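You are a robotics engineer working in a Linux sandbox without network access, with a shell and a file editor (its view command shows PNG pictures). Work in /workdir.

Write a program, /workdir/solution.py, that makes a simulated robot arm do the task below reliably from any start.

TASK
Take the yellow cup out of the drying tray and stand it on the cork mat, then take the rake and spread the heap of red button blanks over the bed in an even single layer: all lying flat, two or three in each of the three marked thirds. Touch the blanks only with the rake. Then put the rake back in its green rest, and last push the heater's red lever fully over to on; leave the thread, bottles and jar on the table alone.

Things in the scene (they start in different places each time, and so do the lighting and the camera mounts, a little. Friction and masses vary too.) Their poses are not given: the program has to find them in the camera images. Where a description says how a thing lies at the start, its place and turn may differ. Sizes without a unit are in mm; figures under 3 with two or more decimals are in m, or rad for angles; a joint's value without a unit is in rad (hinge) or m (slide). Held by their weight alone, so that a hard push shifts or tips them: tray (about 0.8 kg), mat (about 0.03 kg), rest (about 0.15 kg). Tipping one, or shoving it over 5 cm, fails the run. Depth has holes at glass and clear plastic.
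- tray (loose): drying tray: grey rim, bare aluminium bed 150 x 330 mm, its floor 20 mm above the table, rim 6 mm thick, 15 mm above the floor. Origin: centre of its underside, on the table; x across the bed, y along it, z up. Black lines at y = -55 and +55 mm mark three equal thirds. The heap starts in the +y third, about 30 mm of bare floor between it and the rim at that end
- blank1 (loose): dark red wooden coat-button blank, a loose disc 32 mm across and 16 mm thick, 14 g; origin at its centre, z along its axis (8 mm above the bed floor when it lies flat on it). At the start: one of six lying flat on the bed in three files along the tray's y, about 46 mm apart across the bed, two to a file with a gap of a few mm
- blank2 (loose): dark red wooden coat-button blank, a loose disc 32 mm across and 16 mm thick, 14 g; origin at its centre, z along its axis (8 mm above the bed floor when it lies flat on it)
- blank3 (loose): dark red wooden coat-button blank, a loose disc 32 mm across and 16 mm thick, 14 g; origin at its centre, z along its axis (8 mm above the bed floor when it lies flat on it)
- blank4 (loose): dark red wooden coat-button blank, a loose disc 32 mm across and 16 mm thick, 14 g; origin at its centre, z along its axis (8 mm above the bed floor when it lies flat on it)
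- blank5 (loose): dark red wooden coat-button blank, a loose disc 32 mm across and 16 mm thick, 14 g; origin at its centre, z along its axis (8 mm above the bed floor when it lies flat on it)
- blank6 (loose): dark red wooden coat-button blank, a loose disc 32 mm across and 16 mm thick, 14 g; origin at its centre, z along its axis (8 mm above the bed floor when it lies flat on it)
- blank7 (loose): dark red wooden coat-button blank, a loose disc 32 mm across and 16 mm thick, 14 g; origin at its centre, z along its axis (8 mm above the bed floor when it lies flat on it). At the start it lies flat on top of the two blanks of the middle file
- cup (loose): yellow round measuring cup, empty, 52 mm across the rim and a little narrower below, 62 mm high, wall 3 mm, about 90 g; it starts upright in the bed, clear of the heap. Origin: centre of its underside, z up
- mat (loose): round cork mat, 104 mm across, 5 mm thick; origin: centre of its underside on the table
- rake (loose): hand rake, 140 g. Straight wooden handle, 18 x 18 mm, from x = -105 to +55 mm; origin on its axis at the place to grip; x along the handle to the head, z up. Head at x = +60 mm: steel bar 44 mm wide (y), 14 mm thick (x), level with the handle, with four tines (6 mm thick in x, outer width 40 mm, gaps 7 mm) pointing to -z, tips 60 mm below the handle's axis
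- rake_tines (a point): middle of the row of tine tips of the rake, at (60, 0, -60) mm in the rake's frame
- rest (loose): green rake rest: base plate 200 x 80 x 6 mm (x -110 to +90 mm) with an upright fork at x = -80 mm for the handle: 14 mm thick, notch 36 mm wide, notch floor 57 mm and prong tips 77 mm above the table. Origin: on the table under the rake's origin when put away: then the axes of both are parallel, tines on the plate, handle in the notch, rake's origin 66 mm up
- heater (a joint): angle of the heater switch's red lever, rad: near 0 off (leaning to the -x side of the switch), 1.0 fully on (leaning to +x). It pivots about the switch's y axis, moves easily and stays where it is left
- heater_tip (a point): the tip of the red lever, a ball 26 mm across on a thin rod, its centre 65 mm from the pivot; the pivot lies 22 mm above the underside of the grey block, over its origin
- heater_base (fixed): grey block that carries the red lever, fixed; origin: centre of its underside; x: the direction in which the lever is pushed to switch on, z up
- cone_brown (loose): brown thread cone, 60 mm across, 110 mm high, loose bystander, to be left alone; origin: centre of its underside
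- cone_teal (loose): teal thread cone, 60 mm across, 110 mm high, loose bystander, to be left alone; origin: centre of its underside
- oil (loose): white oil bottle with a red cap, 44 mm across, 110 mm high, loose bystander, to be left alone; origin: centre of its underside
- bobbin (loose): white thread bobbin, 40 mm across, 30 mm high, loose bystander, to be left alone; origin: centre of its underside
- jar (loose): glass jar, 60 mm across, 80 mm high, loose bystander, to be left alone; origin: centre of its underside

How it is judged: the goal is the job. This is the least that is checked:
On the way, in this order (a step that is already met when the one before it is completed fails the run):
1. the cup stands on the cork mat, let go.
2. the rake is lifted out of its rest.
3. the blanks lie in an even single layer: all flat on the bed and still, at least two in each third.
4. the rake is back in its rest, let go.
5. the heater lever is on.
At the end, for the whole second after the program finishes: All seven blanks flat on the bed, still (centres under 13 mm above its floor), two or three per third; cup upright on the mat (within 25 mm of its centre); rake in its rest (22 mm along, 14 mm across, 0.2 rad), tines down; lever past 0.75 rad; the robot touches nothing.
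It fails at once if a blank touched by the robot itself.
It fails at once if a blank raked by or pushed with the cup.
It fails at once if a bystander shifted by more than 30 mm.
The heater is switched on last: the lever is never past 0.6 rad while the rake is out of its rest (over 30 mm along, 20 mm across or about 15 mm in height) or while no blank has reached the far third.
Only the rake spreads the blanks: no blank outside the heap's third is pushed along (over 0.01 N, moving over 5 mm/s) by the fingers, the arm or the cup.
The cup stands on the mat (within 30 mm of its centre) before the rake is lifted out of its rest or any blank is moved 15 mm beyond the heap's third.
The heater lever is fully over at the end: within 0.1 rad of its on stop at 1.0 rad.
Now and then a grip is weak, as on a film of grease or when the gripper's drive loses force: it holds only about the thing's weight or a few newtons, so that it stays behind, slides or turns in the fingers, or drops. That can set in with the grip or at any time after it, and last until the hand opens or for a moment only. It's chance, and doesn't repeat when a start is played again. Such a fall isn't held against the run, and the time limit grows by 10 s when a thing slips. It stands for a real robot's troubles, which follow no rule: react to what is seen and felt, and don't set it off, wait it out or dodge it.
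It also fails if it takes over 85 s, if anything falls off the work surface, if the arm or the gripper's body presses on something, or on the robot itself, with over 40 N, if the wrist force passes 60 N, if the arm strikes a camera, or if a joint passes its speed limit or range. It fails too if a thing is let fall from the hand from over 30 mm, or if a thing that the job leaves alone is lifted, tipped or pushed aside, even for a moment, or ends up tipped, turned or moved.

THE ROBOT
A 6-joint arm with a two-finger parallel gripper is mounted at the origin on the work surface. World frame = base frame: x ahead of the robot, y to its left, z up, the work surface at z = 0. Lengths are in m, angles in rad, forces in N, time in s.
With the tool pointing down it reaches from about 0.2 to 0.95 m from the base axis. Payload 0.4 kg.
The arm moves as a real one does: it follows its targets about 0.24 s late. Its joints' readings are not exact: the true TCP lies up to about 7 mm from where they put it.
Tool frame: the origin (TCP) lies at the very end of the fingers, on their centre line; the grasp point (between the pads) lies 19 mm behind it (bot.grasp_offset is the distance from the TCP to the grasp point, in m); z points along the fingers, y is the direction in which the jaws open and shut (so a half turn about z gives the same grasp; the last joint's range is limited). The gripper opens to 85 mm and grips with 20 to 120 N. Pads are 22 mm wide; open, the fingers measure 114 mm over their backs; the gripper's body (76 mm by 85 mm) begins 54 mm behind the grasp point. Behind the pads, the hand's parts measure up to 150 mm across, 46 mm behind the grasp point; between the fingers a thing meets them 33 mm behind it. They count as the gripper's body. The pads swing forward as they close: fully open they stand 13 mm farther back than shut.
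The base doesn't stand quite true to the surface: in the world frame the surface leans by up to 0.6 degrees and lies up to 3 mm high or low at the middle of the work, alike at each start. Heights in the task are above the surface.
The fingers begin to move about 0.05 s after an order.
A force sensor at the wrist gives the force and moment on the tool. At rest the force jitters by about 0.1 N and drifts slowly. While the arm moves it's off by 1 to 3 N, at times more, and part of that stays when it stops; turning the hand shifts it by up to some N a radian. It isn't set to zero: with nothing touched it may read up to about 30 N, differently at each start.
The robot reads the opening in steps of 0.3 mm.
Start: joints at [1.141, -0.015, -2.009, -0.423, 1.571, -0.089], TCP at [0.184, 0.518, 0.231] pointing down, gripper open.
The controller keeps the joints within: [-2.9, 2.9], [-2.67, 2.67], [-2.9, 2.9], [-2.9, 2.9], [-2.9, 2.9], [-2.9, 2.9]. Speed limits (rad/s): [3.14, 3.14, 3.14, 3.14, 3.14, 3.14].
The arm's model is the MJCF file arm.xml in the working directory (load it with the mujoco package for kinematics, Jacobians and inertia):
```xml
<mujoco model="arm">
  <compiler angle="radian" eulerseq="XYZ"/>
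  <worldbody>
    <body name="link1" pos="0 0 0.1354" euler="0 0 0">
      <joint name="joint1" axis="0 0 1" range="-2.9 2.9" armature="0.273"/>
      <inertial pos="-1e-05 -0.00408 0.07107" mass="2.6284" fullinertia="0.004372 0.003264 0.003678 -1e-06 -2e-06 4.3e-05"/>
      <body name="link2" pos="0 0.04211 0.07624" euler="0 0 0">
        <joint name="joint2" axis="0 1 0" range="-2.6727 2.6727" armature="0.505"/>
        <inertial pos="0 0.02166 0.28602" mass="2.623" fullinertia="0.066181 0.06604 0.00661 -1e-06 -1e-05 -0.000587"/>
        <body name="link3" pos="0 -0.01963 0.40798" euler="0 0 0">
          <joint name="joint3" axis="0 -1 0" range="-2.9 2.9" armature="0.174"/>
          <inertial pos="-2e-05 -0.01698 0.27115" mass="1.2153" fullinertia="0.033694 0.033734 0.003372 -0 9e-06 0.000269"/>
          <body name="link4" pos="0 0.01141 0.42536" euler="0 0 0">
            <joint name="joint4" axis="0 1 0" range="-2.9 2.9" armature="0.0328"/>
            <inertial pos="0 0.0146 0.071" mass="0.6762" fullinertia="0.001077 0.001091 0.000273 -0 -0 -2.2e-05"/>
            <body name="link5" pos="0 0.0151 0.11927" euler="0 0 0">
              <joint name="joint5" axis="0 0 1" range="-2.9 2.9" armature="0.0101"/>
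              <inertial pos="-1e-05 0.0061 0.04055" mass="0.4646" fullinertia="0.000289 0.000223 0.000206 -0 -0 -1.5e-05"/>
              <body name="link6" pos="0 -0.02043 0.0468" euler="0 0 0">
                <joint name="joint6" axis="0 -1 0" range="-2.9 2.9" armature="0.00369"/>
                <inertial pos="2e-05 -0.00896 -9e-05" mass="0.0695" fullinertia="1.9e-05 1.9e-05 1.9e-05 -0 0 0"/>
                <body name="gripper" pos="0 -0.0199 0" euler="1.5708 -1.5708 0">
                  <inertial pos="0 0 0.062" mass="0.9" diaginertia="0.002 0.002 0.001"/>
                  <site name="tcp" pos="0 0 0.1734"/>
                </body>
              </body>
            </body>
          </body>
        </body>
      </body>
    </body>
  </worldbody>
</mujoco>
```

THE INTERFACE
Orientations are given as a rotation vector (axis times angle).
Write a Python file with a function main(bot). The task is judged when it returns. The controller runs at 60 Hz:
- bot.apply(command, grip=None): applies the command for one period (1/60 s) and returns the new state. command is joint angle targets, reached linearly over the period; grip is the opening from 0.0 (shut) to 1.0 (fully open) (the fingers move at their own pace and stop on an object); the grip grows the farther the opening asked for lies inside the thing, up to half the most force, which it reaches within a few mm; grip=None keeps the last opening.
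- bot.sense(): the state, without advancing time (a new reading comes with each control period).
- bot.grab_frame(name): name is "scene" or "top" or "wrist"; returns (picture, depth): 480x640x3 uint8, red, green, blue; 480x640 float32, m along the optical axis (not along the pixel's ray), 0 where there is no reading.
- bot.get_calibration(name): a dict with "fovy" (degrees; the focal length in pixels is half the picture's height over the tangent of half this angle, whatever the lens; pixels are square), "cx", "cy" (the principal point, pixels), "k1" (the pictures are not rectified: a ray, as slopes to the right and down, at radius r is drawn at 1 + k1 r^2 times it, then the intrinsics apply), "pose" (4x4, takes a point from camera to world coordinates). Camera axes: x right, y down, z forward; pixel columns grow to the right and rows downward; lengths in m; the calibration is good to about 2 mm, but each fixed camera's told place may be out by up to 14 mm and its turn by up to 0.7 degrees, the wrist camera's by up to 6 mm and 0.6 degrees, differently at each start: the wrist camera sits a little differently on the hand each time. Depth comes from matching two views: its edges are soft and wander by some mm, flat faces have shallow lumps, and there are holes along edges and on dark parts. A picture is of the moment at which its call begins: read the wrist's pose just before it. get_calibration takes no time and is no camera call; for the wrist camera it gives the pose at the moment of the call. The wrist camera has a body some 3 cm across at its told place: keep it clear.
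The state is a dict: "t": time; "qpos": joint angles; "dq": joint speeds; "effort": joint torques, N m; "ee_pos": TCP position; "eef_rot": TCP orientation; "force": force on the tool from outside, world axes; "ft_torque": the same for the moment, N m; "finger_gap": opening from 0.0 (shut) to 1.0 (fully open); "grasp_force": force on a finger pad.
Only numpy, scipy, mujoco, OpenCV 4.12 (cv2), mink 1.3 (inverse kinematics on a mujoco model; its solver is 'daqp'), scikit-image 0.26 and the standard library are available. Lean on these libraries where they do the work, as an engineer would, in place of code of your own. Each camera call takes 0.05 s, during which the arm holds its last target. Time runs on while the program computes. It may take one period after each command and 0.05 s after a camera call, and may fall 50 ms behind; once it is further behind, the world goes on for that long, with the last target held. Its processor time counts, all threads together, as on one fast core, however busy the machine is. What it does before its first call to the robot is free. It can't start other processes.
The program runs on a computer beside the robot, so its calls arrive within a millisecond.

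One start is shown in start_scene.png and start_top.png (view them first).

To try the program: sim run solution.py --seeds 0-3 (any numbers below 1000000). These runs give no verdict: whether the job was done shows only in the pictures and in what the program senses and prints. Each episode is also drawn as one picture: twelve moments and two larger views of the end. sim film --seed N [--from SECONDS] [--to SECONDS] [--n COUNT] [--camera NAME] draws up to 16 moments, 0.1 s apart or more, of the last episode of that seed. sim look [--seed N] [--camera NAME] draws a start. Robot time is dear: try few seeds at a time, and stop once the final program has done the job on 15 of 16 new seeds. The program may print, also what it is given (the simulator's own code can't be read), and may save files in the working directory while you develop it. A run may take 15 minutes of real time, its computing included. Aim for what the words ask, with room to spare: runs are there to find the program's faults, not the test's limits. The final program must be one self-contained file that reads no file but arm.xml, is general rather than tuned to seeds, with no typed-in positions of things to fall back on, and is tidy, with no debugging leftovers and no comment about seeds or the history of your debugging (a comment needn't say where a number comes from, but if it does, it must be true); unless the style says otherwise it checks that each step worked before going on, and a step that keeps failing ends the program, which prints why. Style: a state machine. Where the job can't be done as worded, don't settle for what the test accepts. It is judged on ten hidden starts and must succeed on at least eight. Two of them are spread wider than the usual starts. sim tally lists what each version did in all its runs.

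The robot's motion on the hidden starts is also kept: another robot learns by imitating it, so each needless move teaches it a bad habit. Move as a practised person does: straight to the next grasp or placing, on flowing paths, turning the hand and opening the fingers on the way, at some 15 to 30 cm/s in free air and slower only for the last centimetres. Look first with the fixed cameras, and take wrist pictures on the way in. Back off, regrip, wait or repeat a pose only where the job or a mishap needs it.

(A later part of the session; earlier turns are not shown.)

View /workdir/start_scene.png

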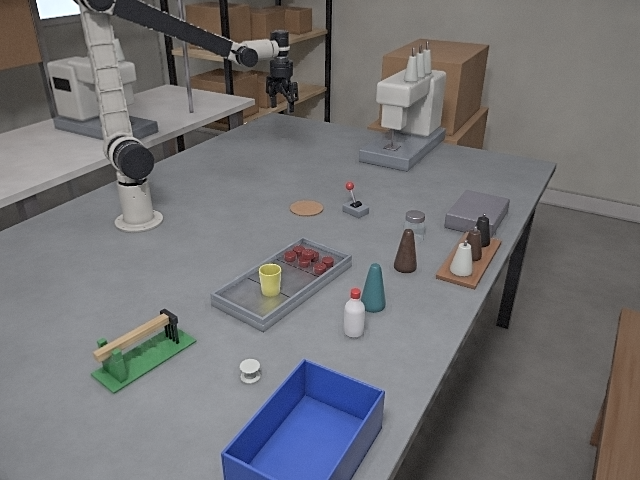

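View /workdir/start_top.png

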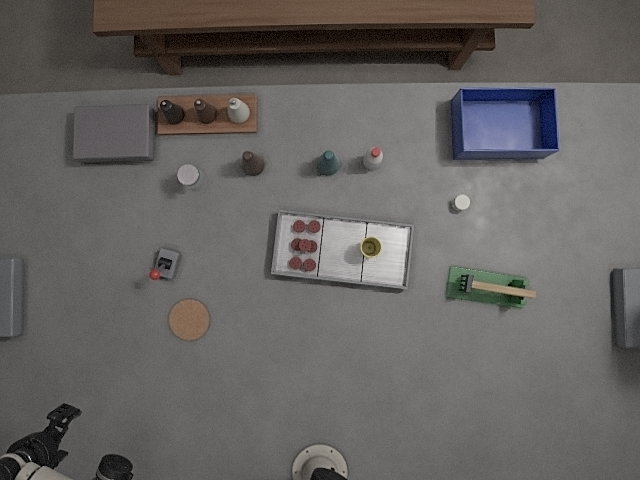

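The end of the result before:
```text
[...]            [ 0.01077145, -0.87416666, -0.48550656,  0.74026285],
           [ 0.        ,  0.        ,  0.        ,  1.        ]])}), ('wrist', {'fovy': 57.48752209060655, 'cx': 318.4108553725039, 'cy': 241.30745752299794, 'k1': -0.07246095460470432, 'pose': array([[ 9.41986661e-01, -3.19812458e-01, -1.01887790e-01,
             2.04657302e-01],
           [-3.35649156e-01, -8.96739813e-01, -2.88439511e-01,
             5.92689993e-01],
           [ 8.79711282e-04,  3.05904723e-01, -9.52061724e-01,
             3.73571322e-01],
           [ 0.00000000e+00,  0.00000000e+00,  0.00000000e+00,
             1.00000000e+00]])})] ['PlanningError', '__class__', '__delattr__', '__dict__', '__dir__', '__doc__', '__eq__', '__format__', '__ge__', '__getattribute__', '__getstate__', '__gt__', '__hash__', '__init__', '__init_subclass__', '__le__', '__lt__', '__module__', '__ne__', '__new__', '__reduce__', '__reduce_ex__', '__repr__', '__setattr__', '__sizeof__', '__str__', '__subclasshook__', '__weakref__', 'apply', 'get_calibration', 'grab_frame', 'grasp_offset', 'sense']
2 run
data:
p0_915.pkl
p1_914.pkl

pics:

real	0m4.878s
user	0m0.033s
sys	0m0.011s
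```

```bash
cd /workdir; sim look --seed 1 --camera top; sim look --seed 2; ls pics; sim tally
```

```text
picture: /workdir/pics/look_1.png
picture: /workdir/pics/look_2.png
look_1.png
look_2.png
version 1, dev/probe.py: 2 runs, on seeds 0-1; peak wrist force 0 N, highest fall 0 mm, largest shift of a thing to be left alone 0 mm
The program as it stands hasn't run.
```

View /workdir/pics/look_1.png

View /workdir/pics/look_2.png

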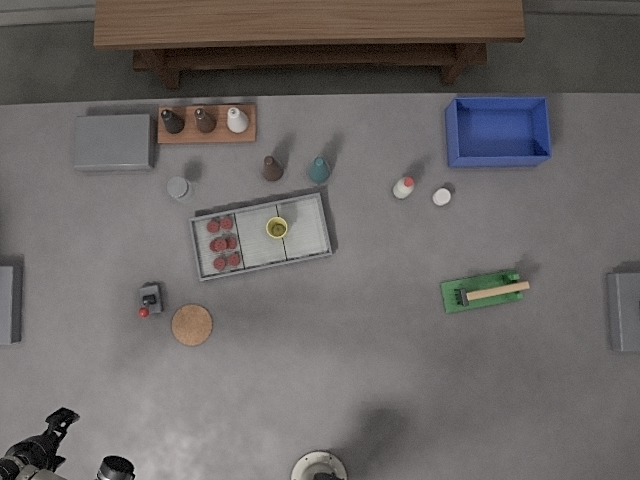

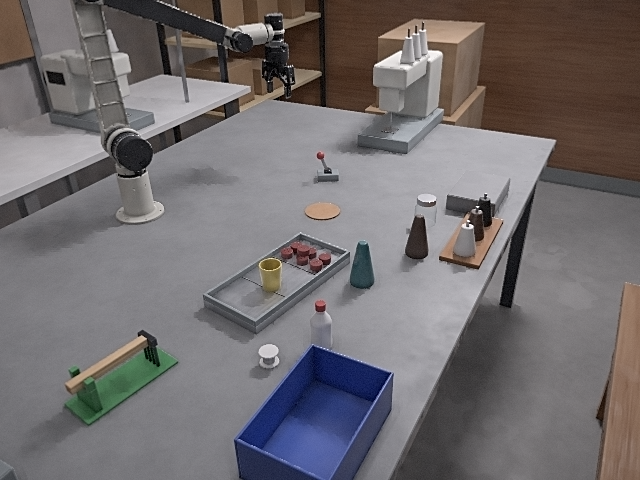

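```bash
cd /workdir; for s in $(seq 2 25); do sim look --seed $s --camera top >/dev/null; done; python3 -c "
import cv2,numpy as np
for k in range(2):
  ims=[cv2.imread(f'pics/look_{s}.png')[70:400,40:600] for s in range(2+12*k,14+12*k)]
  cv2.imwrite(f'pics/m{k}.png',np.vstack([np.hstack(ims[i*3:i*3+3]) for i in range(4)]))
"
```

View /workdir/pics/m0.png

View /workdir/pics/m1.png

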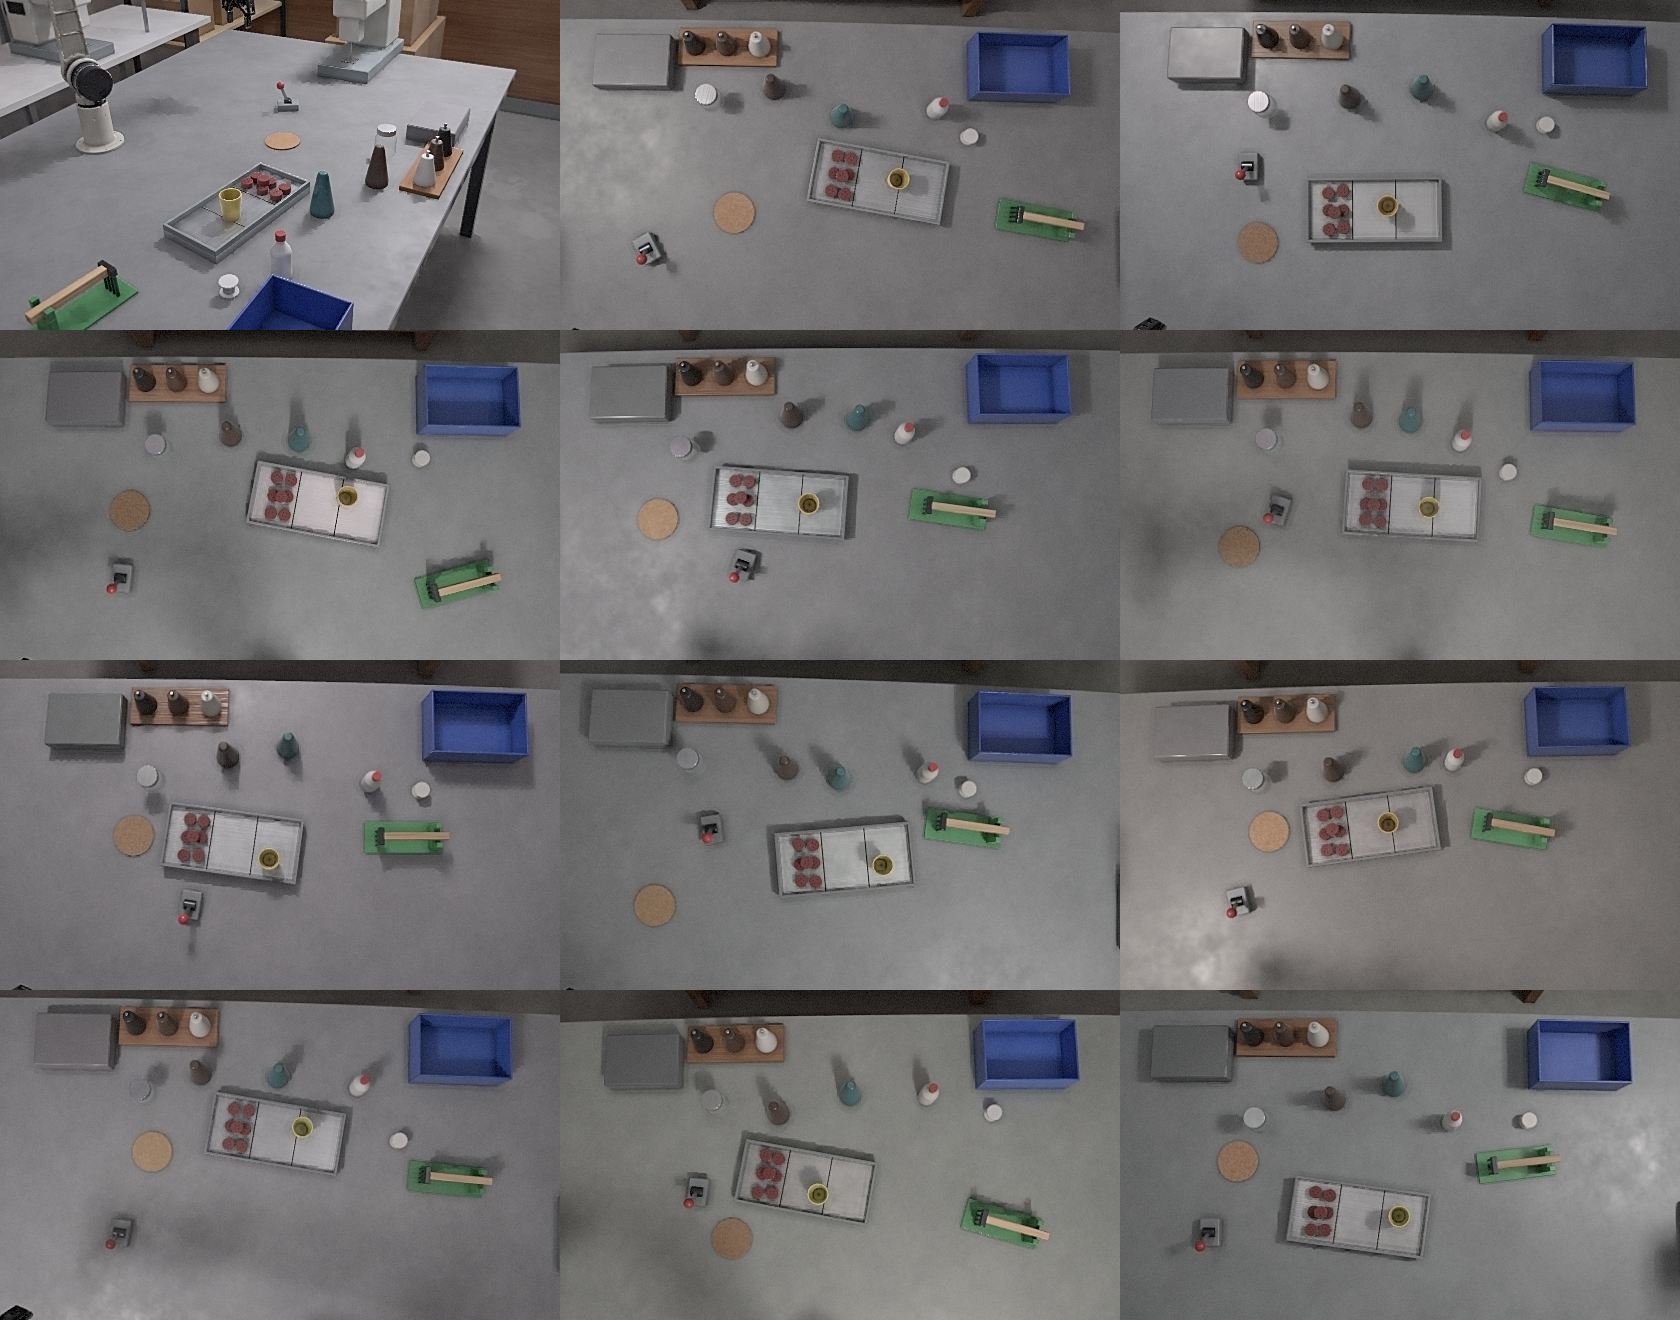

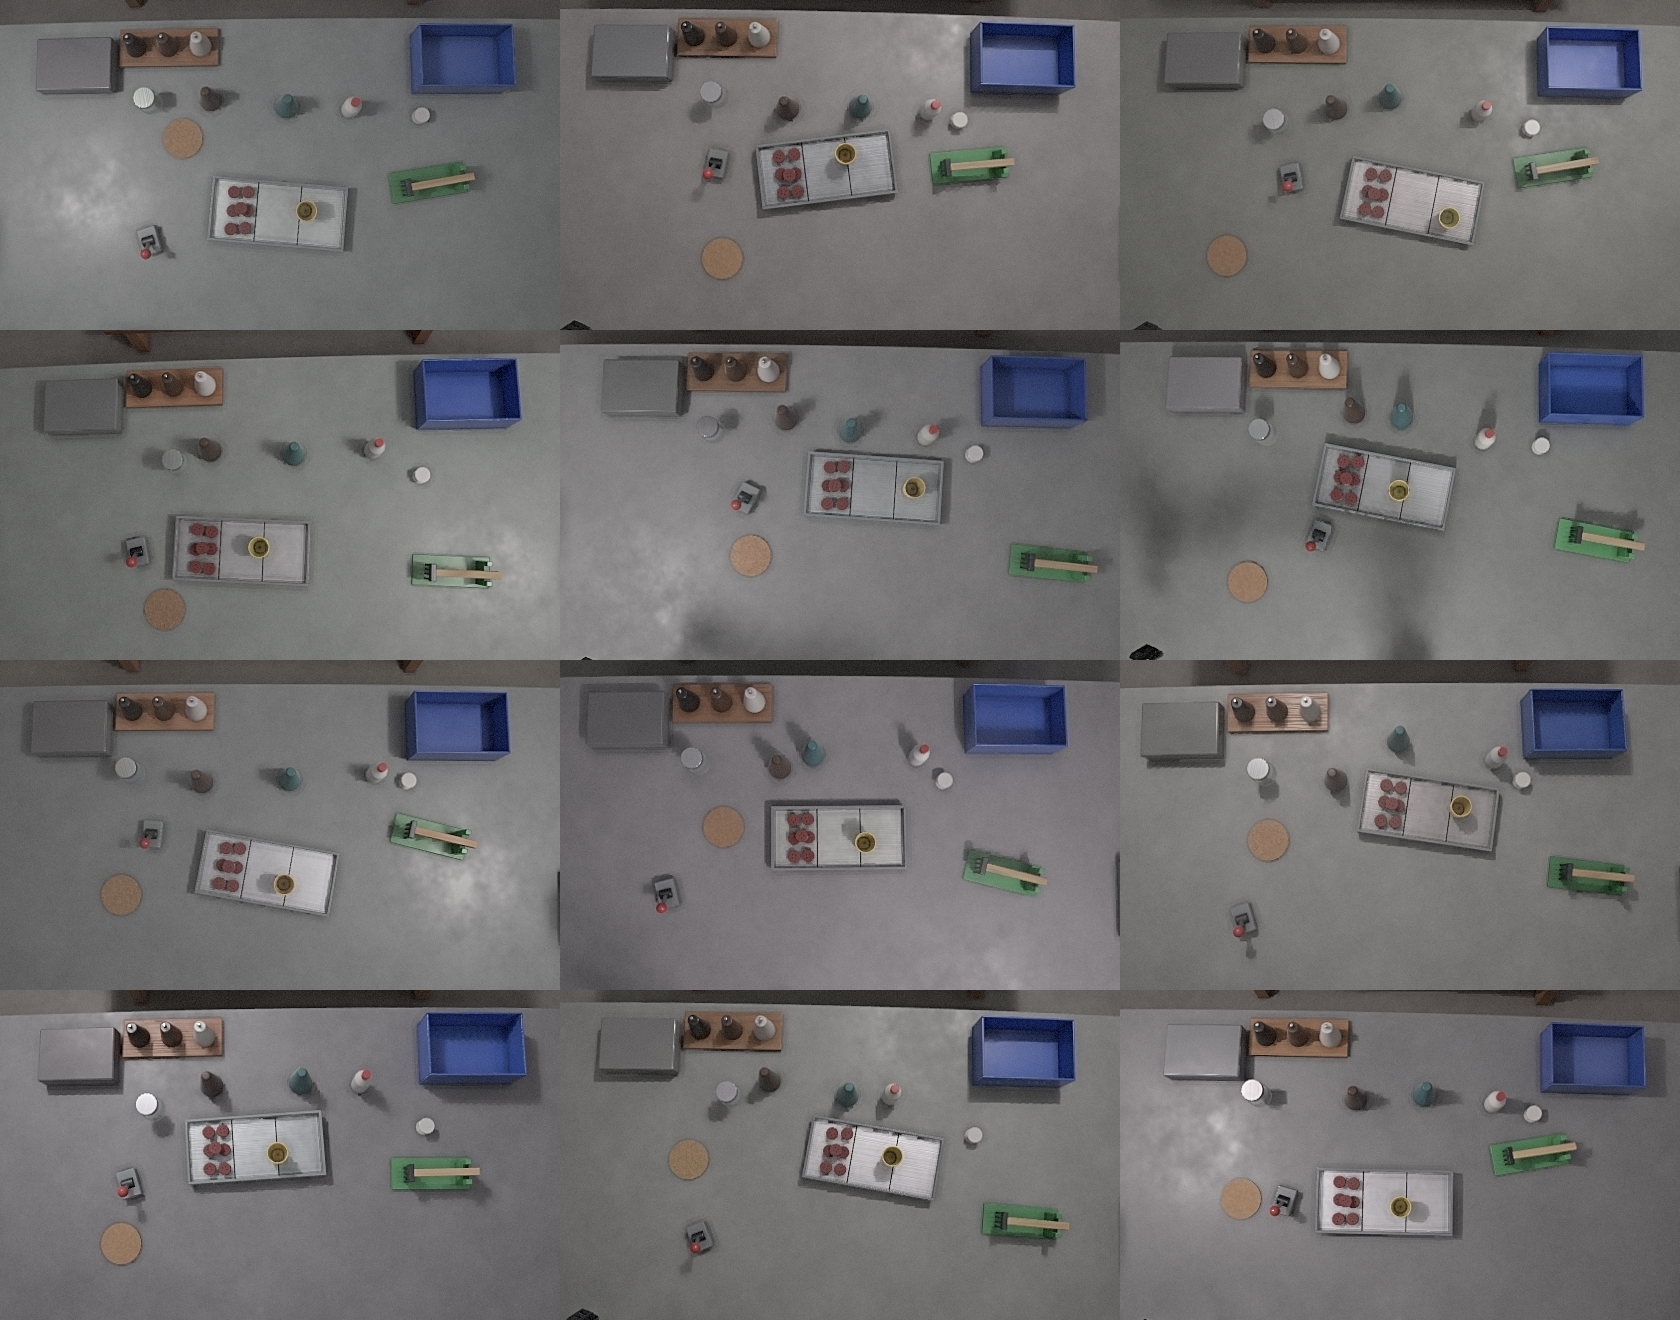

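```bash
cd /workdir; cat > dev/v1.py <<'E'
import pickle,glob,cv2,numpy as np
d=pickle.load(open(sorted(glob.glob('data/p*.pkl'))[0],'rb'))
def cloud(c,dep):
    f=240/np.tan(np.radians(c['fovy'])/2)
    u,v=np.meshgrid(np.arange(640),np.arange(480))
    xd,yd=(u-c['cx'])/f,(v-c['cy'])/f
    x,y=xd,yd
    for i in range(6):
        s=1+c['k1']*(x*x+y*y); x,y=xd/s,yd/s
    P=np.stack([x*dep,y*dep,dep],-1)
    return P@c['pose'][:3,:3].T+c['pose'][:3,3]
out=[]
for n in ('top','scene','wrist'):
    c,im,dep=d[n]; P=cloud(c,dep)
    z=cv2.applyColorMap(np.clip((P[...,2]+.02)/.12*255,0,255).astype(np.uint8),cv2.COLORMAP_TURBO); z[dep==0]=0
    out.append(np.hstack([im[...,::-1],z]))
    m=(dep>0)&(abs(P[...,2])<.02)
    A=np.c_[P[m][:,:2],np.ones(m.sum())]; co=np.linalg.lstsq(A,P[m][:,2],rcond=None)[0]
    print(n,co,np.std(A@co-P[m][:,2]),dep[dep>0].min())
cv2.imwrite('pics/a.png',np.vstack(out))
from scipy.spatial.transform import Rotation as R
s=d['s'];T=np.eye(4);T[:3,:3]=R.from_rotvec(s['eef_rot']).as_matrix();T[:3,3]=s['ee_pos']
print(np.round(np.linalg.inv(T)@d['wrist'][0]['pose'],4))
E
python3 dev/v1.py
```

View /workdir/pics/a.png

```text
top [ 0.00172139  0.0071358  -0.00717681] 0.005504694143868308 0.7130349
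scene [ 0.00493561  0.00141894 -0.00119148] 0.004638842350405597 0.7588674
wrist [2.61774140e-04 1.11871609e-05 5.18937143e-03] 0.0012672538902922738 0.07263301
[[ 2.000e-04 -9.533e-01 -3.020e-01  7.730e-02]
 [ 1.000e+00  2.000e-04 -0.000e+00 -6.300e-03]
 [ 1.000e-04 -3.020e-01  9.533e-01 -1.433e-01]
 [ 0.000e+00  0.000e+00  0.000e+00  1.000e+00]]
```

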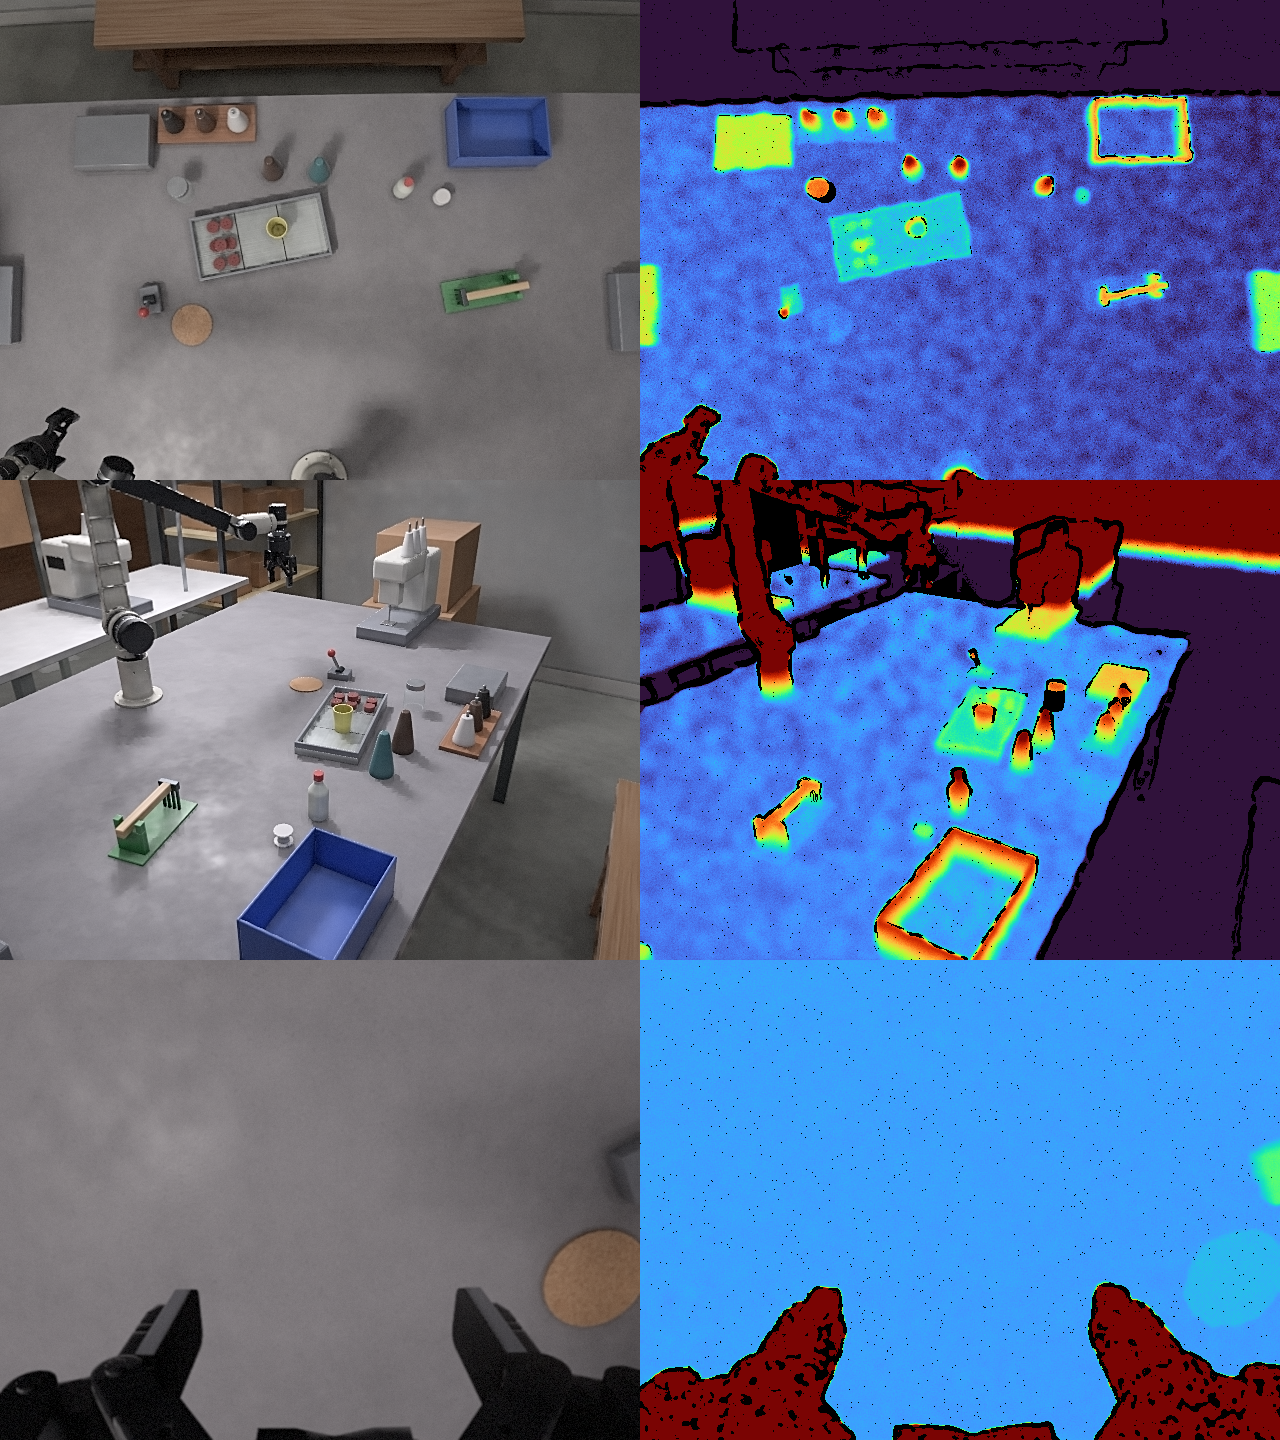

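```bash
cd /workdir; cat > dev/tour.py <<'E'
import numpy as np, pickle, os, cv2, mujoco, mink
from scipy.spatial.transform import Rotation as R
from scipy import ndimage as ni
m=mujoco.MjModel.from_xml_path('arm.xml'); cfg=mink.Configuration(m); task=mink.FrameTask('tcp','site',1.,1.)
def cloud(c,dep):
    f=240/np.tan(np.radians(c['fovy'])/2)
    u,v=np.meshgrid(np.arange(640),np.arange(480))
    xd,yd=(u-c['cx'])/f,(v-c['cy'])/f
    x,y=xd,yd
    for i in range(4):
        s=1+c['k1']*(x*x+y*y); x,y=xd/s,yd/s
    return np.stack([x*dep,y*dep,dep],-1)@c['pose'][:3,:3].T+c['pose'][:3,3]
def down(yaw): return (R.from_euler('z',yaw)*R.from_euler('x',np.pi)).as_matrix()
def main(bot):
    log=[];fr=[]
    def snap(n,tag):
        s=bot.sense();c=bot.get_calibration(n);im,d=bot.grab_frame(n);fr.append((tag,n,s,c,im,d));return c,im,d
    c,im,d=snap('top','start');snap('scene','start');snap('wrist','start')
    P=cloud(c,d);h=cv2.cvtColor(im,cv2.COLOR_RGB2HSV).astype(int);H,S,V=h[...,0],h[...,1],h[...,2]
    ok=(d>0)&(P[...,2]>-.03)&(P[...,0]<.78)&(abs(P[...,1])<.65)
    def big(k):
        l,n=ni.label(k&ok);return np.median(P[l==np.argmax(np.bincount(l.ravel())[1:])+1],0)
    red=((H<6)|(H>172))&(S>90)
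    cup=big((H>20)&(H<35)&(S>110));mat=big((H>8)&(H<20)&(S>70)&(P[...,2]<.025)&(P[...,1]>0));rake=big((H>8)&(H<24)&(S>50)&(P[...,2]>.045)&(P[...,1]<-.2))
    heap=big(red&(P[...,2]<.06));ball=big(red&(P[...,2]>.055)&(P[...,1]>.1)&(np.hypot(*(P[...,:2]-heap[:2]).transpose(2,0,1))>.08))
    print(cup,mat,rake,heap,ball)
    s=bot.sense();cfg.update(s['qpos']);cur=[s['ee_pos'].copy(),1.229]
    def go(p,yaw,tag,g=1.,mid=False):
        p=np.array(p);T=max(.7,np.linalg.norm(p-cur[0])/.22,abs(yaw-cur[1])/1.0);n=int(T*60)
        for i in range(n+40):
            u=min(1,(i+1)/n);u=u**3*(10-15*u+6*u*u)
            pp=cur[0]+u*(p-cur[0])
            task.set_target(mink.SE3.from_rotation_and_translation(mink.SO3.from_matrix(down(cur[1]+u*(yaw-cur[1]))),pp))
            for k in range(2): cfg.integrate_inplace(mink.solve_ik(cfg,[task],1.,'daqp',1e-6),1.)
            s=bot.apply(cfg.q,g);log.append((s,cfg.q.copy(),pp))
            if mid and i==int(n*.8): snap('wrist',tag+'_mv')
        cur[:]=[p,yaw];snap('wrist',tag)
    Y=np.pi/2
    go([*ball[:2]-[.03,0],.17],0,'heater')
    go([*mat[:2],.16],.5,'mat')
    go([*cup[:2],.2],Y,'cup',mid=True)
    go([*cup[:2],.125],Y,'cup2')
    go([*rake[:2],.17],Y,'rake',mid=True)
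    go([*rake[:2],.115],Y,'rake2',.55)
    go([*rake[:2],.16],Y,'rake3',.55)
    go([heap[0],heap[1]-.08,.16],Y,'heap',.2)
    go([heap[0],heap[1]-.03,.125],Y,'heap2',0.)
    snap('top','end');snap('scene','end')
    pickle.dump((log,fr),open('/workdir/data/tour_%d.pkl'%(cup[0]*1e4),'wb'))
E
sim run dev/tour.py --seeds 0-1; ls data pics
```

```text
seed 0: ran (18.9 s, 0.05 s of it while the program computed)
  peaks (forces smoothed over 0.04 s; joint_speed as a share of its limit): {'wrist_N': 1.56, 'joint_speed': 0.58}
  printed:
    [0.58642611 0.06634145 0.03310565] [0.59394201 0.40923918 0.00830273] [ 0.49783851 -0.33995351  0.07527473] [0.63729787 0.20217874 0.04941257] [0.4229065  0.32163889 0.09067313]
seed 1: ran (19.77 s)
  peaks (forces smoothed over 0.04 s; joint_speed as a share of its limit): {'wrist_N': 1.61, 'joint_speed': 0.61}
  printed:
    [0.62302253 0.11460668 0.02354106] [ 0.38179834  0.33606209 -0.00043355] [ 0.45395952 -0.43416197  0.06022066] [0.58166172 0.26085958 0.04133901] [0.41859563 0.43267322 0.07412734]
seed 0 drawn, picture: /workdir/pics/film_4_0.png
seed 1 drawn, picture: /workdir/pics/film_4_1.png
2 run
data:
p0_915.pkl
p1_914.pkl
tour_5864.pkl
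tour_6230.pkl

pics:
a.png
film_4_0.png
film_4_1.png
look_1.png
look_10.png
look_11.png
look_12.png
look_13.png
look_14.png
look_15.png
look_16.png
look_17.png
look_18.png
look_19.png
look_2.png
look_20.png
look_21.png
look_22.png
look_23.png
look_24.png
look_25.png
look_26.png
look_3.png
look_4.png
look_5.png
look_6.png
look_7.png
look_8.png
look_9.png
m0.png
m1.png
```

```bash
cd /workdir; cat > dev/v2.py <<'E'
import pickle,glob,cv2,numpy as np,sys
log,fr=pickle.load(open('data/tour_6230.pkl','rb'))
ims=[]
for tag,n,s,c,im,d in fr[3:]:
    i=im[...,::-1].copy();cv2.putText(i,tag,(5,20),0,.7,(0,255,255),2);ims.append(i)
ims=ims[:12]
cv2.imwrite('pics/a.png',np.vstack([np.hstack(ims[i*3:i*3+3]) for i in range(4)]))
q=np.array([l[0]['qpos'] for l in log]);u=np.array([l[1] for l in log]);t=np.array([l[0]['t'] for l in log])
print(q[:,5].min())
# lag model
from scipy.optimize import least_squares
from scipy.signal import lfilter
tt=np.arange(t[0],t[-1],1/60);idx=np.searchsorted(t,tt+1e-4)-1
U=u[idx]
for j in range(6):
    def sim(p):
        x=np.interp(tt-p[0],tt,U[:,j])-U[0,j]
        for tau in p[1:]:
            a=np.exp(-1/60/tau);x=lfilter([1-a],[1,-a],x)
        return np.interp(t,tt,x)+U[0,j]-q[:,j]
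    r=least_squares(sim,[.05,.1,.05],bounds=(1e-3,1));print(j,r.x,r.fun.std(),abs(r.fun).max())
for i in range(0,len(log),20): print(round(t[i],2),np.round((log[i][0]['ee_pos']-log[i][2])*1e3,1),np.round(log[i][0]['force'],1),round(log[i][0]['finger_gap'],3))
E
python3 dev/v2.py
```

View /workdir/pics/a.png

```text
-2.4120044988579408
0 [0.0913901  0.07877357 0.07878918] 0.0011437756070559386 0.004813623390753752
1 [0.11770654 0.13853496 0.00103265] 0.001627060252365352 0.0040558184455583846
2 [0.12098553 0.1389932  0.00117481] 0.0018689392968070878 0.004578545222885921
3 [0.1103745  0.14459978 0.00100239] 0.0011814475751894956 0.005638814348968901
4 [0.99857254 0.52169821 0.5216015 ] 0.002330816228866643 0.007067335077152848
5 [0.06128731 0.09472554 0.09473163] 0.0013169452991965444 0.004297136892154274
0.17 [-0.  0.  0.] [ 1.  -7.  -3.1] 1.0
0.5 [-27.1  12.8  10. ] [ 0.6 -5.6 -2.1] 1.0
0.83 [-67.3  30.5  23.8] [-1.1 -7.1 -2.9] 1.0
1.17 [-45.4  18.7  14.7] [  1.5 -10.7  -5.9] 1.0
1.5 [-5.7  0.7  2.5] [ 1.  -7.2 -3.3] 1.0
1.83 [-0.5 -0.1  0.4] [ 0.4 -6.9 -2.9] 1.0
2.22 [0.3 5.  0.5] [ 0.6 -7.  -3.3] 1.0
2.55 [ 3.2 53.1  5.9] [ 0.8 -5.6 -4.2] 1.0
2.88 [ 3.1 12.8  2.1] [ 0.3 -6.9 -2.9] 1.0
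3.22 [0.9 1.3 0.4] [ 1.3 -6.7 -3.3] 1.0
3.6 [-0.6  0.8 -0. ] [ 1.  -6.6 -3.3] 1.0
3.93 [-31.4  27.7  -6. ] [-1.1 -6.4 -5.8] 1.0
4.27 [-66.4  61.9 -11. ] [ 2.6 -7.3 -3. ] 1.0
4.6 [-58.6  56.8  -9.3] [ 3.2 -7.8 -1.1] 1.0
4.98 [-15.5  12.7  -2.3] [ 0.5 -8.3 -1.7] 1.0
5.32 [-1.9  0.6 -0.1] [ 0.9 -6.7 -2.8] 1.0
5.65 [-0.2  0.2 -0.1] [ 1.  -6.8 -3.1] 1.0
6.03 [ 0.9  0.2 23. ] [ 1.  -7.4 -2. ] 1.0
6.37 [ 1.2  0.1 30.1] [ 0.6 -6.4 -4.4] 1.0
6.7 [0.4 0.  3.1] [ 0.5 -7.6 -2.7] 1.0
7.03 [ 0.2 -0.   0.5] [ 1.7 -6.6 -3. ] 1.0
7.42 [ 1.2  4.  -0.4] [ 1.3 -6.9 -2.9] 1.0
7.75 [ 8.3 31.  -4. ] [ 0.9 -7.6 -1.9] 1.0
8.08 [19.7 62.  -5.1] [ 0.5 -5.9 -2.7] 1.0
8.42 [28.8 84.9 -6.2] [ 1.9 -6.5 -1. ] 1.0
8.75 [29.7 88.  -7.4] [ 2.4 -7.  -2.9] 1.0
9.08 [20.5 67.9 -5.5] [ 1.4 -8.4 -3.5] 1.0
9.47 [ 6.9 29.5 -2.2] [ 0.5 -6.2 -3.6] 1.0
9.8 [ 2.   7.8 -0.6] [ 0.9 -7.7 -1.8] 1.0
10.13 [ 0.3  0.8 -0.1] [ 1.4 -6.9 -3.1] 1.0
10.47 [ 0.1  0.1 -0. ] [ 1.5 -6.9 -3.1] 1.0
10.85 [ 0.6 -0.6 18.7] [ 0.9 -5.9 -2.4] 0.605
11.18 [ 0.3 -0.4 20. ] [ 0.8 -6.5 -2.7] 0.551
11.52 [ 0.1 -0.1  1.8] [ 1.6 -7.3 -3.2] 0.551
11.85 [ 0.1 -0.1  0.3] [ 1.2 -7.1 -3. ] 0.551
12.23 [ -0.    0.1 -12.8] [ 1.4 -7.  -2.8] 0.551
12.57 [ -0.4   0.4 -20.3] [ 1.5 -6.6 -2.2] 0.551
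12.9 [-0.1 -0.  -2. ] [ 2.1 -6.6 -3.2] 0.551
13.23 [-0.1  0.  -0.3] [ 1.4 -6.9 -3.1] 0.551
13.62 [-0.7 -3.   0.1] [ 1.3 -6.9 -3.3] 0.248
13.95 [ -4.9 -25.5   1.3] [ 0.5 -6.8 -3.5] 0.201
14.28 [-11.1 -56.2   0.3] [ 0.3 -7.7 -2.2] 0.201
14.62 [-15.4 -82.5   0.5] [ 1.4 -6.1 -3.1] 0.201
14.95 [-16.7 -93.2   0.5] [-0.3 -8.4 -4.5] 0.201
15.28 [-17.  -82.8  -0.2] [ 0.8 -4.8 -3.8] 0.201
15.62 [-12.9 -55.7   0.5] [ 0.3 -6.8 -3.3] 0.201
15.95 [ -7.4 -23.4   0.5] [ 1.7 -7.2 -2.8] 0.201
16.28 [-1.2 -3.7  0.1] [ 1.2 -6.2 -3.4] 0.201
16.62 [-0.  -0.6 -0. ] [ 1.2 -6.8 -3. ] 0.201
17.0 [ 0.6 -2.3  0.1] [ 1.  -6.9 -2.7] 0.201
17.33 [  0.1 -23.4  15.7] [ 1.1 -8.2 -4.3] 0.0
17.67 [-0.7 -9.6  7.3] [ 1.1 -7.2 -3.3] 0.0
18.0 [-0.3  0.2  0.7] [ 1.  -6.7 -2.9] 0.0
```

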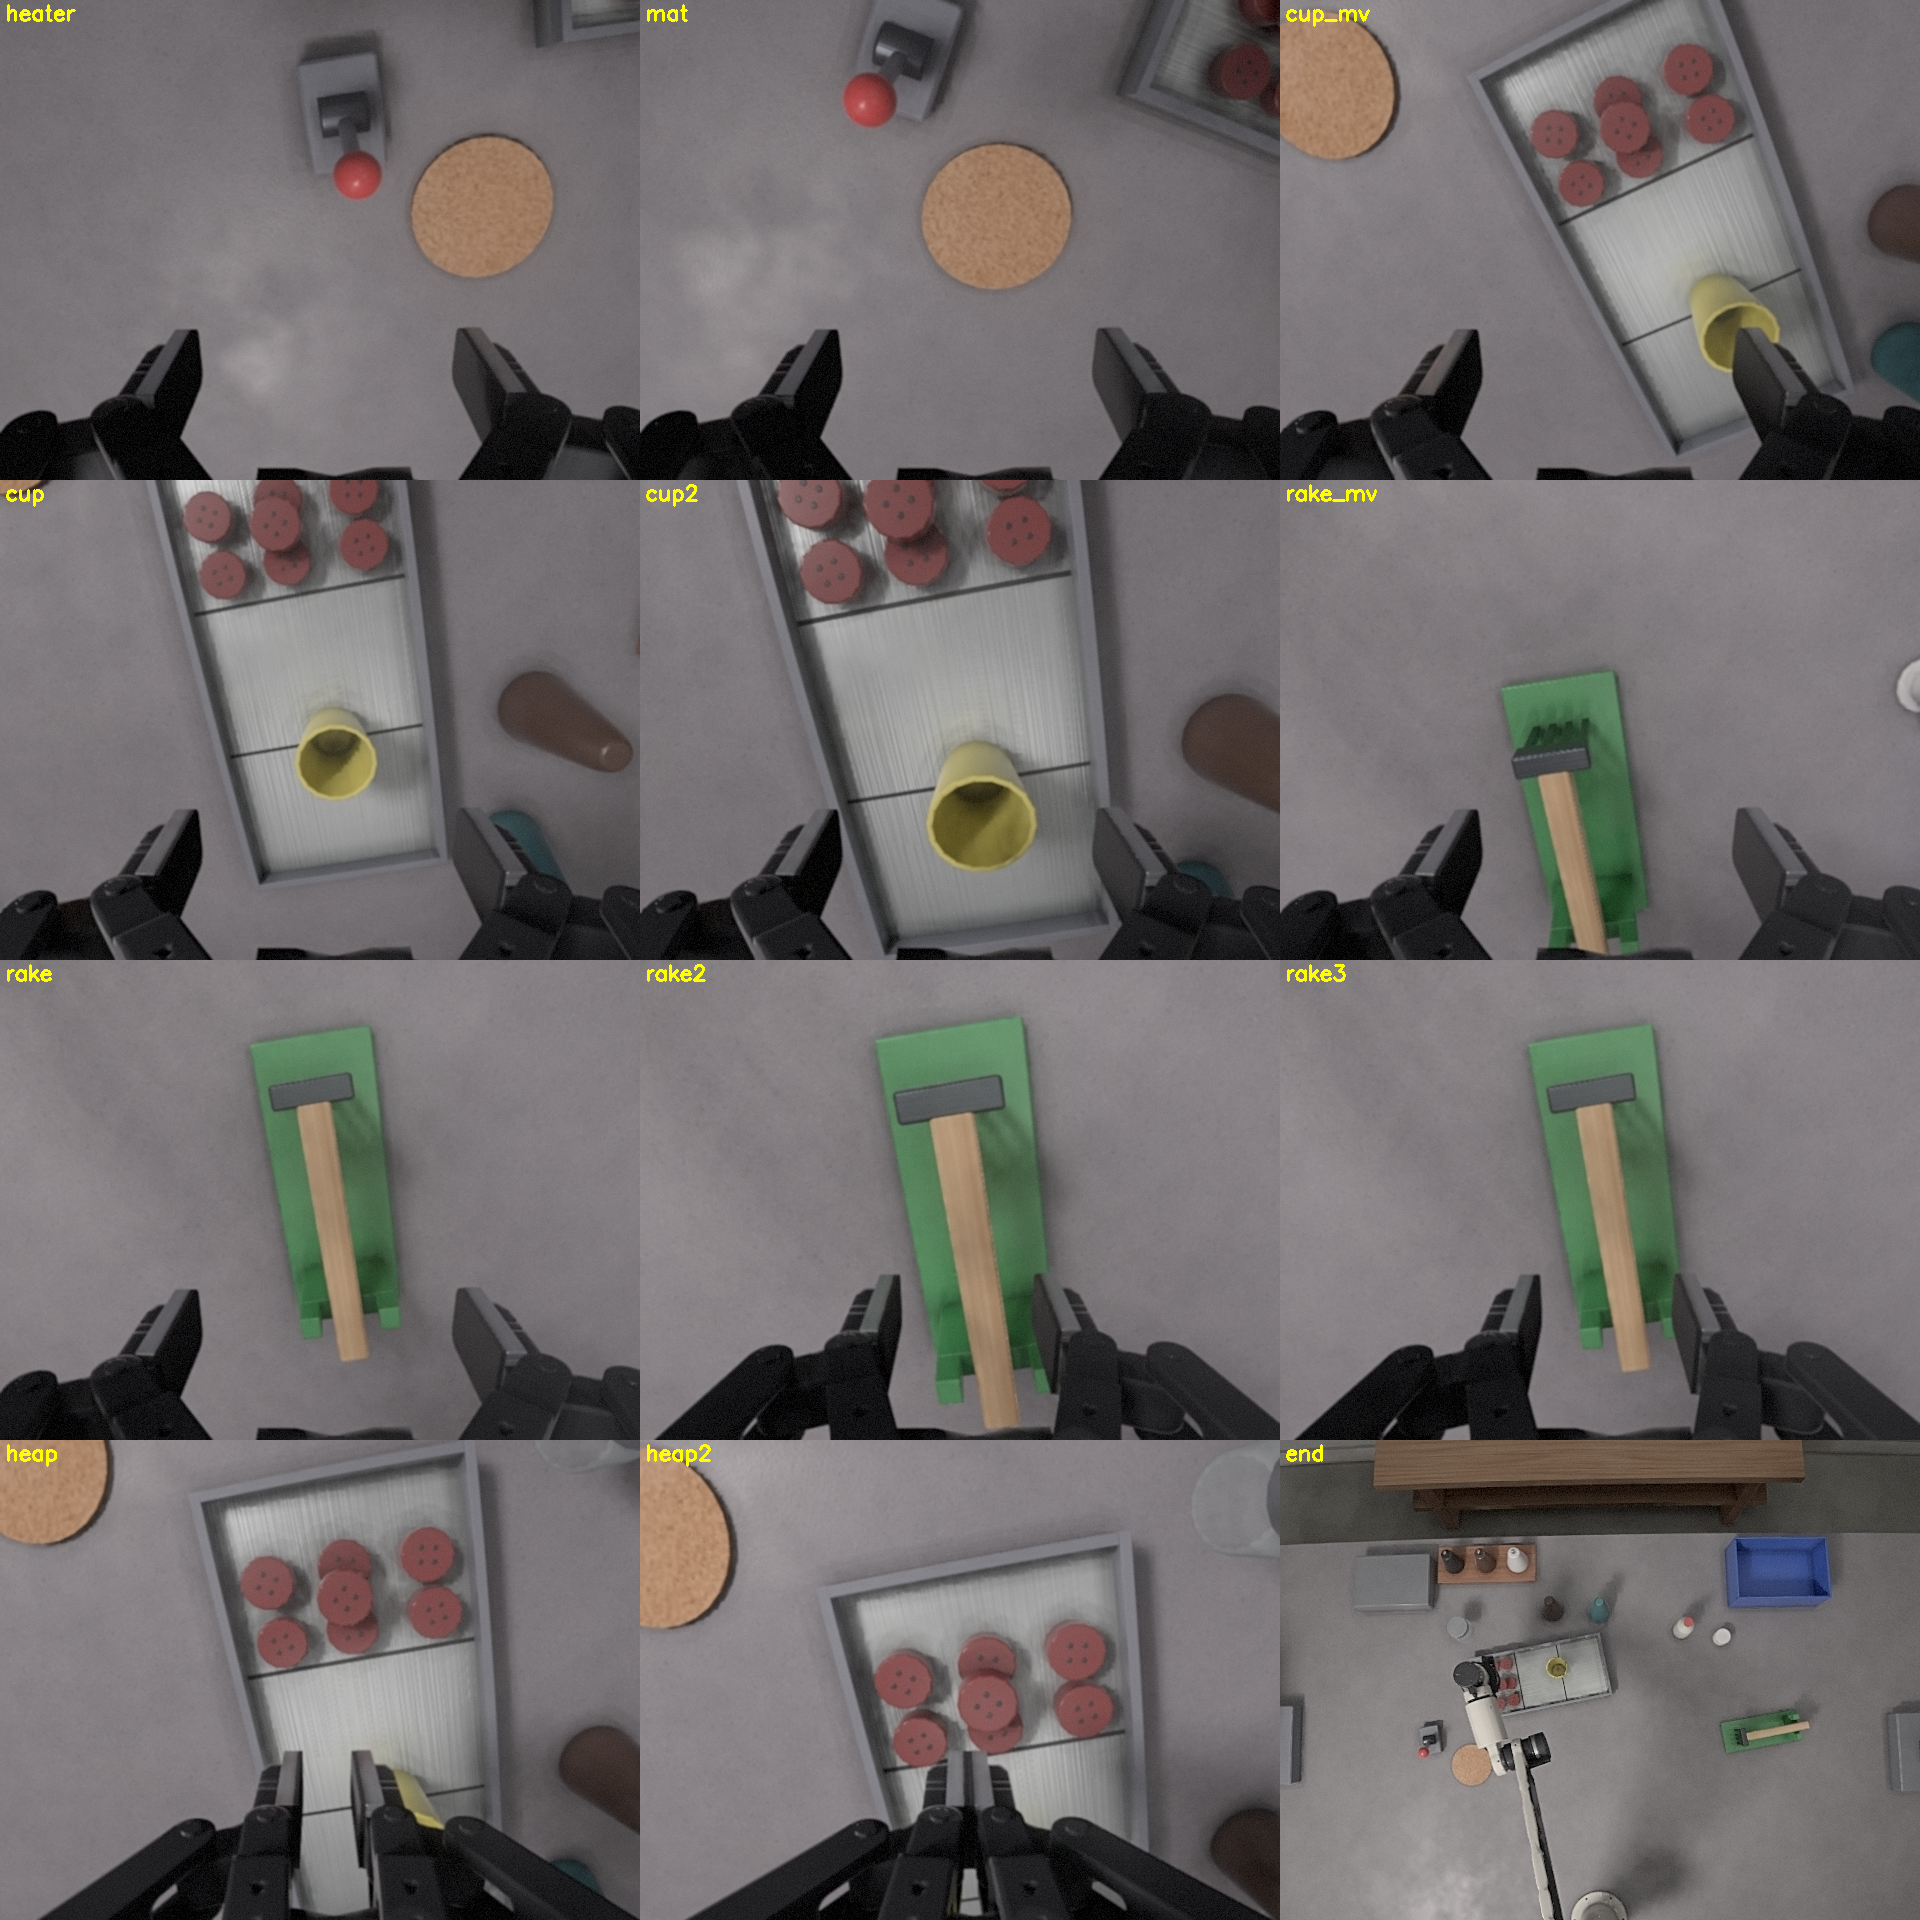

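```bash
cd /workdir; cat > dev/rk.py <<'E'
import mujoco,numpy as np
def make(rng,mu=None,mur=None,opt=None):
    mu=mu or rng.uniform(.25,.8); mur=mur or rng.uniform(.3,.9)
    fx=np.array([-46,0,46])+rng.uniform(-2,2,3);y0=119+rng.uniform(-2,2)
    P=[]
    for x in fx:
        P+=[(x+rng.uniform(-1.5,1.5),y0+rng.uniform(-1,1),8),(x+rng.uniform(-1.5,1.5),y0-35.5+rng.uniform(-1,1),8)]
    P.append((fx[1]+rng.uniform(-3,3),y0-17.7+rng.uniform(-3,3),24.1))
    cone=rng.choice(['elliptic','pyramidal']);cd=rng.choice([3,4])
    x=f'<mujoco><option timestep="0.002" cone="{cone}" impratio="{10 if cone=="elliptic" else 1}" integrator="implicitfast"/><default><geom solref="0.005 1" condim="{cd}" friction="{mu} .002 .0001"/></default><worldbody><geom type="box" size=".081 .171 .01" pos="0 0 -.01"/>'
    for s in (-1,1): x+=f'<geom type="box" size=".003 .171 .0075" pos="{s*.078} 0 .0075"/><geom type="box" size=".081 .003 .0075" pos="0 {s*.168} .0075"/>'
    for p in P: x+=f'<body pos="{p[0]/1e3} {p[1]/1e3} {p[2]/1e3}"><freejoint/><geom type="cylinder" size=".016 .008" mass=".014"/></body>'
    x+='<body gravcomp="1">'+''.join(f'<joint name="{n}" type="{t}" axis="{a}" armature="1"/>' for n,t,a in (('x','slide','1 0 0'),('y','slide','0 1 0'),('z','slide','0 0 1'),('w','hinge','0 0 1')))
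    for c in (-17.625,-5.875,5.875,17.625): x+=f'<geom type="box" size=".002375 .003 .03" pos="{c/1e3} 0 .03" friction="{mur} .002 .0001" priority="1"/>'
    x+='</body></worldbody><actuator>'+''.join(f'<position joint="{n}" kp="20000" kv="300"/>' for n in 'xyzw')+'</actuator></mujoco>'
    m=mujoco.MjModel.from_xml_string(x);d=mujoco.MjData(m);d.qpos[-2]=.06;d.ctrl[2]=.06
    mujoco.mj_step(m,d,50)
    return m,d,mu,mur
def stroke(m,d,pts,v,settle=.6):
    """pts mm (x,y,z,yaw) ; speed profile smoothed by the arm's lag"""
    pts=np.array([list(p)+[0]*(4-len(p)) for p in pts],float);pts[:,:3]/=1e3
    d.qpos[-4:]=pts[0];d.qvel[-4:]=0
    v=np.broadcast_to(v,len(pts)-1)
    T=np.r_[0,np.cumsum(np.linalg.norm(np.diff(pts[:,:3],axis=0),axis=1)/v)]
    a=pts[0].copy();b=a.copy()
    for t in np.arange(0,T[-1]+settle,.002):
        u=np.array([np.interp(t,T,pts[:,k]) for k in range(4)])
        a+=(u-a)*.002/.08;b+=(a-b)*.002/.08;d.ctrl[:]=b;mujoco.mj_step(m,d)
    d.qpos[-2]=.08;d.ctrl[2]=.08;mujoco.mj_step(m,d,200)
def state(d):
    return np.c_[d.xpos[1:8]*1e3,np.degrees(np.arccos(np.clip(abs(d.xmat[1:8,8]),0,1)))]
E
cat > dev/rk1.py <<'E'
from rk import *
from multiprocessing import Pool
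def f(a):
    v,h,rise,L,seed=a;rng=np.random.default_rng(seed);m,d,mu,mur=make(rng);s=state(d);x=s[6,0]+rng.uniform(-2,2);h+=rng.uniform(-1.5,1.5)
    stroke(m,d,[(x,145,h),(x,80,h),(x,50,h+rise),(x,L,h+rise)],v);e=state(d)
    return e[6,2]<9 and e[6,3]<5,e[6,1],abs(e[6,0]),s[3,1]-e[3,1],mu
if __name__=='__main__':
  with Pool(4) as p:
    for v in (.05,.12,.2,.3):
      for h,rise in ((19,0),(22,0),(26,0),(21,7)):
        r=np.array(p.map(f,[(v,h,rise,20,s) for s in range(60)]))
        print(v,h,rise,'flat',r[:,0].mean().round(2),'y',np.percentile(r[:,1],[5,50,95]).round(),'x',r[:,2].max().round(),'drag',r[:,3].max().round(),'mu fail',np.round(np.sort(r[r[:,0]==0,4])[::4],2))
E
cd dev; time python3 rk1.py
```

```text
0.05 19 0 flat 0.68 y [ 8. 14. 36.] x 13.0 drag 3.0 mu fail [0.26 0.34 0.39 0.45 0.53]
0.05 22 0 flat 0.75 y [ 9. 17. 24.] x 14.0 drag 2.0 mu fail [0.25 0.32 0.37 0.42]
0.05 26 0 flat 0.87 y [ 9. 23. 27.] x 37.0 drag 2.0 mu fail [0.25 0.32]
0.05 21 7 flat 0.85 y [ 7. 17. 22.] x 37.0 drag 2.0 mu fail [0.25 0.6  0.73]
0.12 19 0 flat 1.0 y [ 4. 35. 45.] x 8.0 drag 3.0 mu fail []
0.12 22 0 flat 0.97 y [ 5. 30. 45.] x 19.0 drag 3.0 mu fail [0.77]
0.12 26 0 flat 0.85 y [-3. 18. 32.] x 41.0 drag 2.0 mu fail [0.28 0.59 0.77]
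0.12 21 7 flat 0.65 y [-3. 16. 41.] x 16.0 drag 3.0 mu fail [0.28 0.46 0.56 0.6  0.66 0.77]
0.2 19 0 flat 0.98 y [ 6. 32. 41.] x 24.0 drag 4.0 mu fail [0.75]
0.2 22 0 flat 1.0 y [18. 33. 39.] x 9.0 drag 4.0 mu fail []
0.2 26 0 flat 0.93 y [12. 19. 39.] x 43.0 drag 3.0 mu fail [0.61]
0.2 21 7 flat 0.77 y [15. 24. 40.] x 7.0 drag 3.0 mu fail [0.57 0.63 0.68 0.75]
0.3 19 0 flat 0.98 y [10. 23. 36.] x 62.0 drag 5.0 mu fail [0.78]
0.3 22 0 flat 0.98 y [12. 22. 34.] x 23.0 drag 5.0 mu fail [0.59]
0.3 26 0 flat 0.95 y [ 8. 21. 37.] x 60.0 drag 3.0 mu fail [0.63]
0.3 21 7 flat 0.85 y [ 6. 23. 40.] x 12.0 drag 3.0 mu fail [0.57 0.68 0.77]

real	0m27.720s
user	1m41.639s
sys	0m0.217s
```

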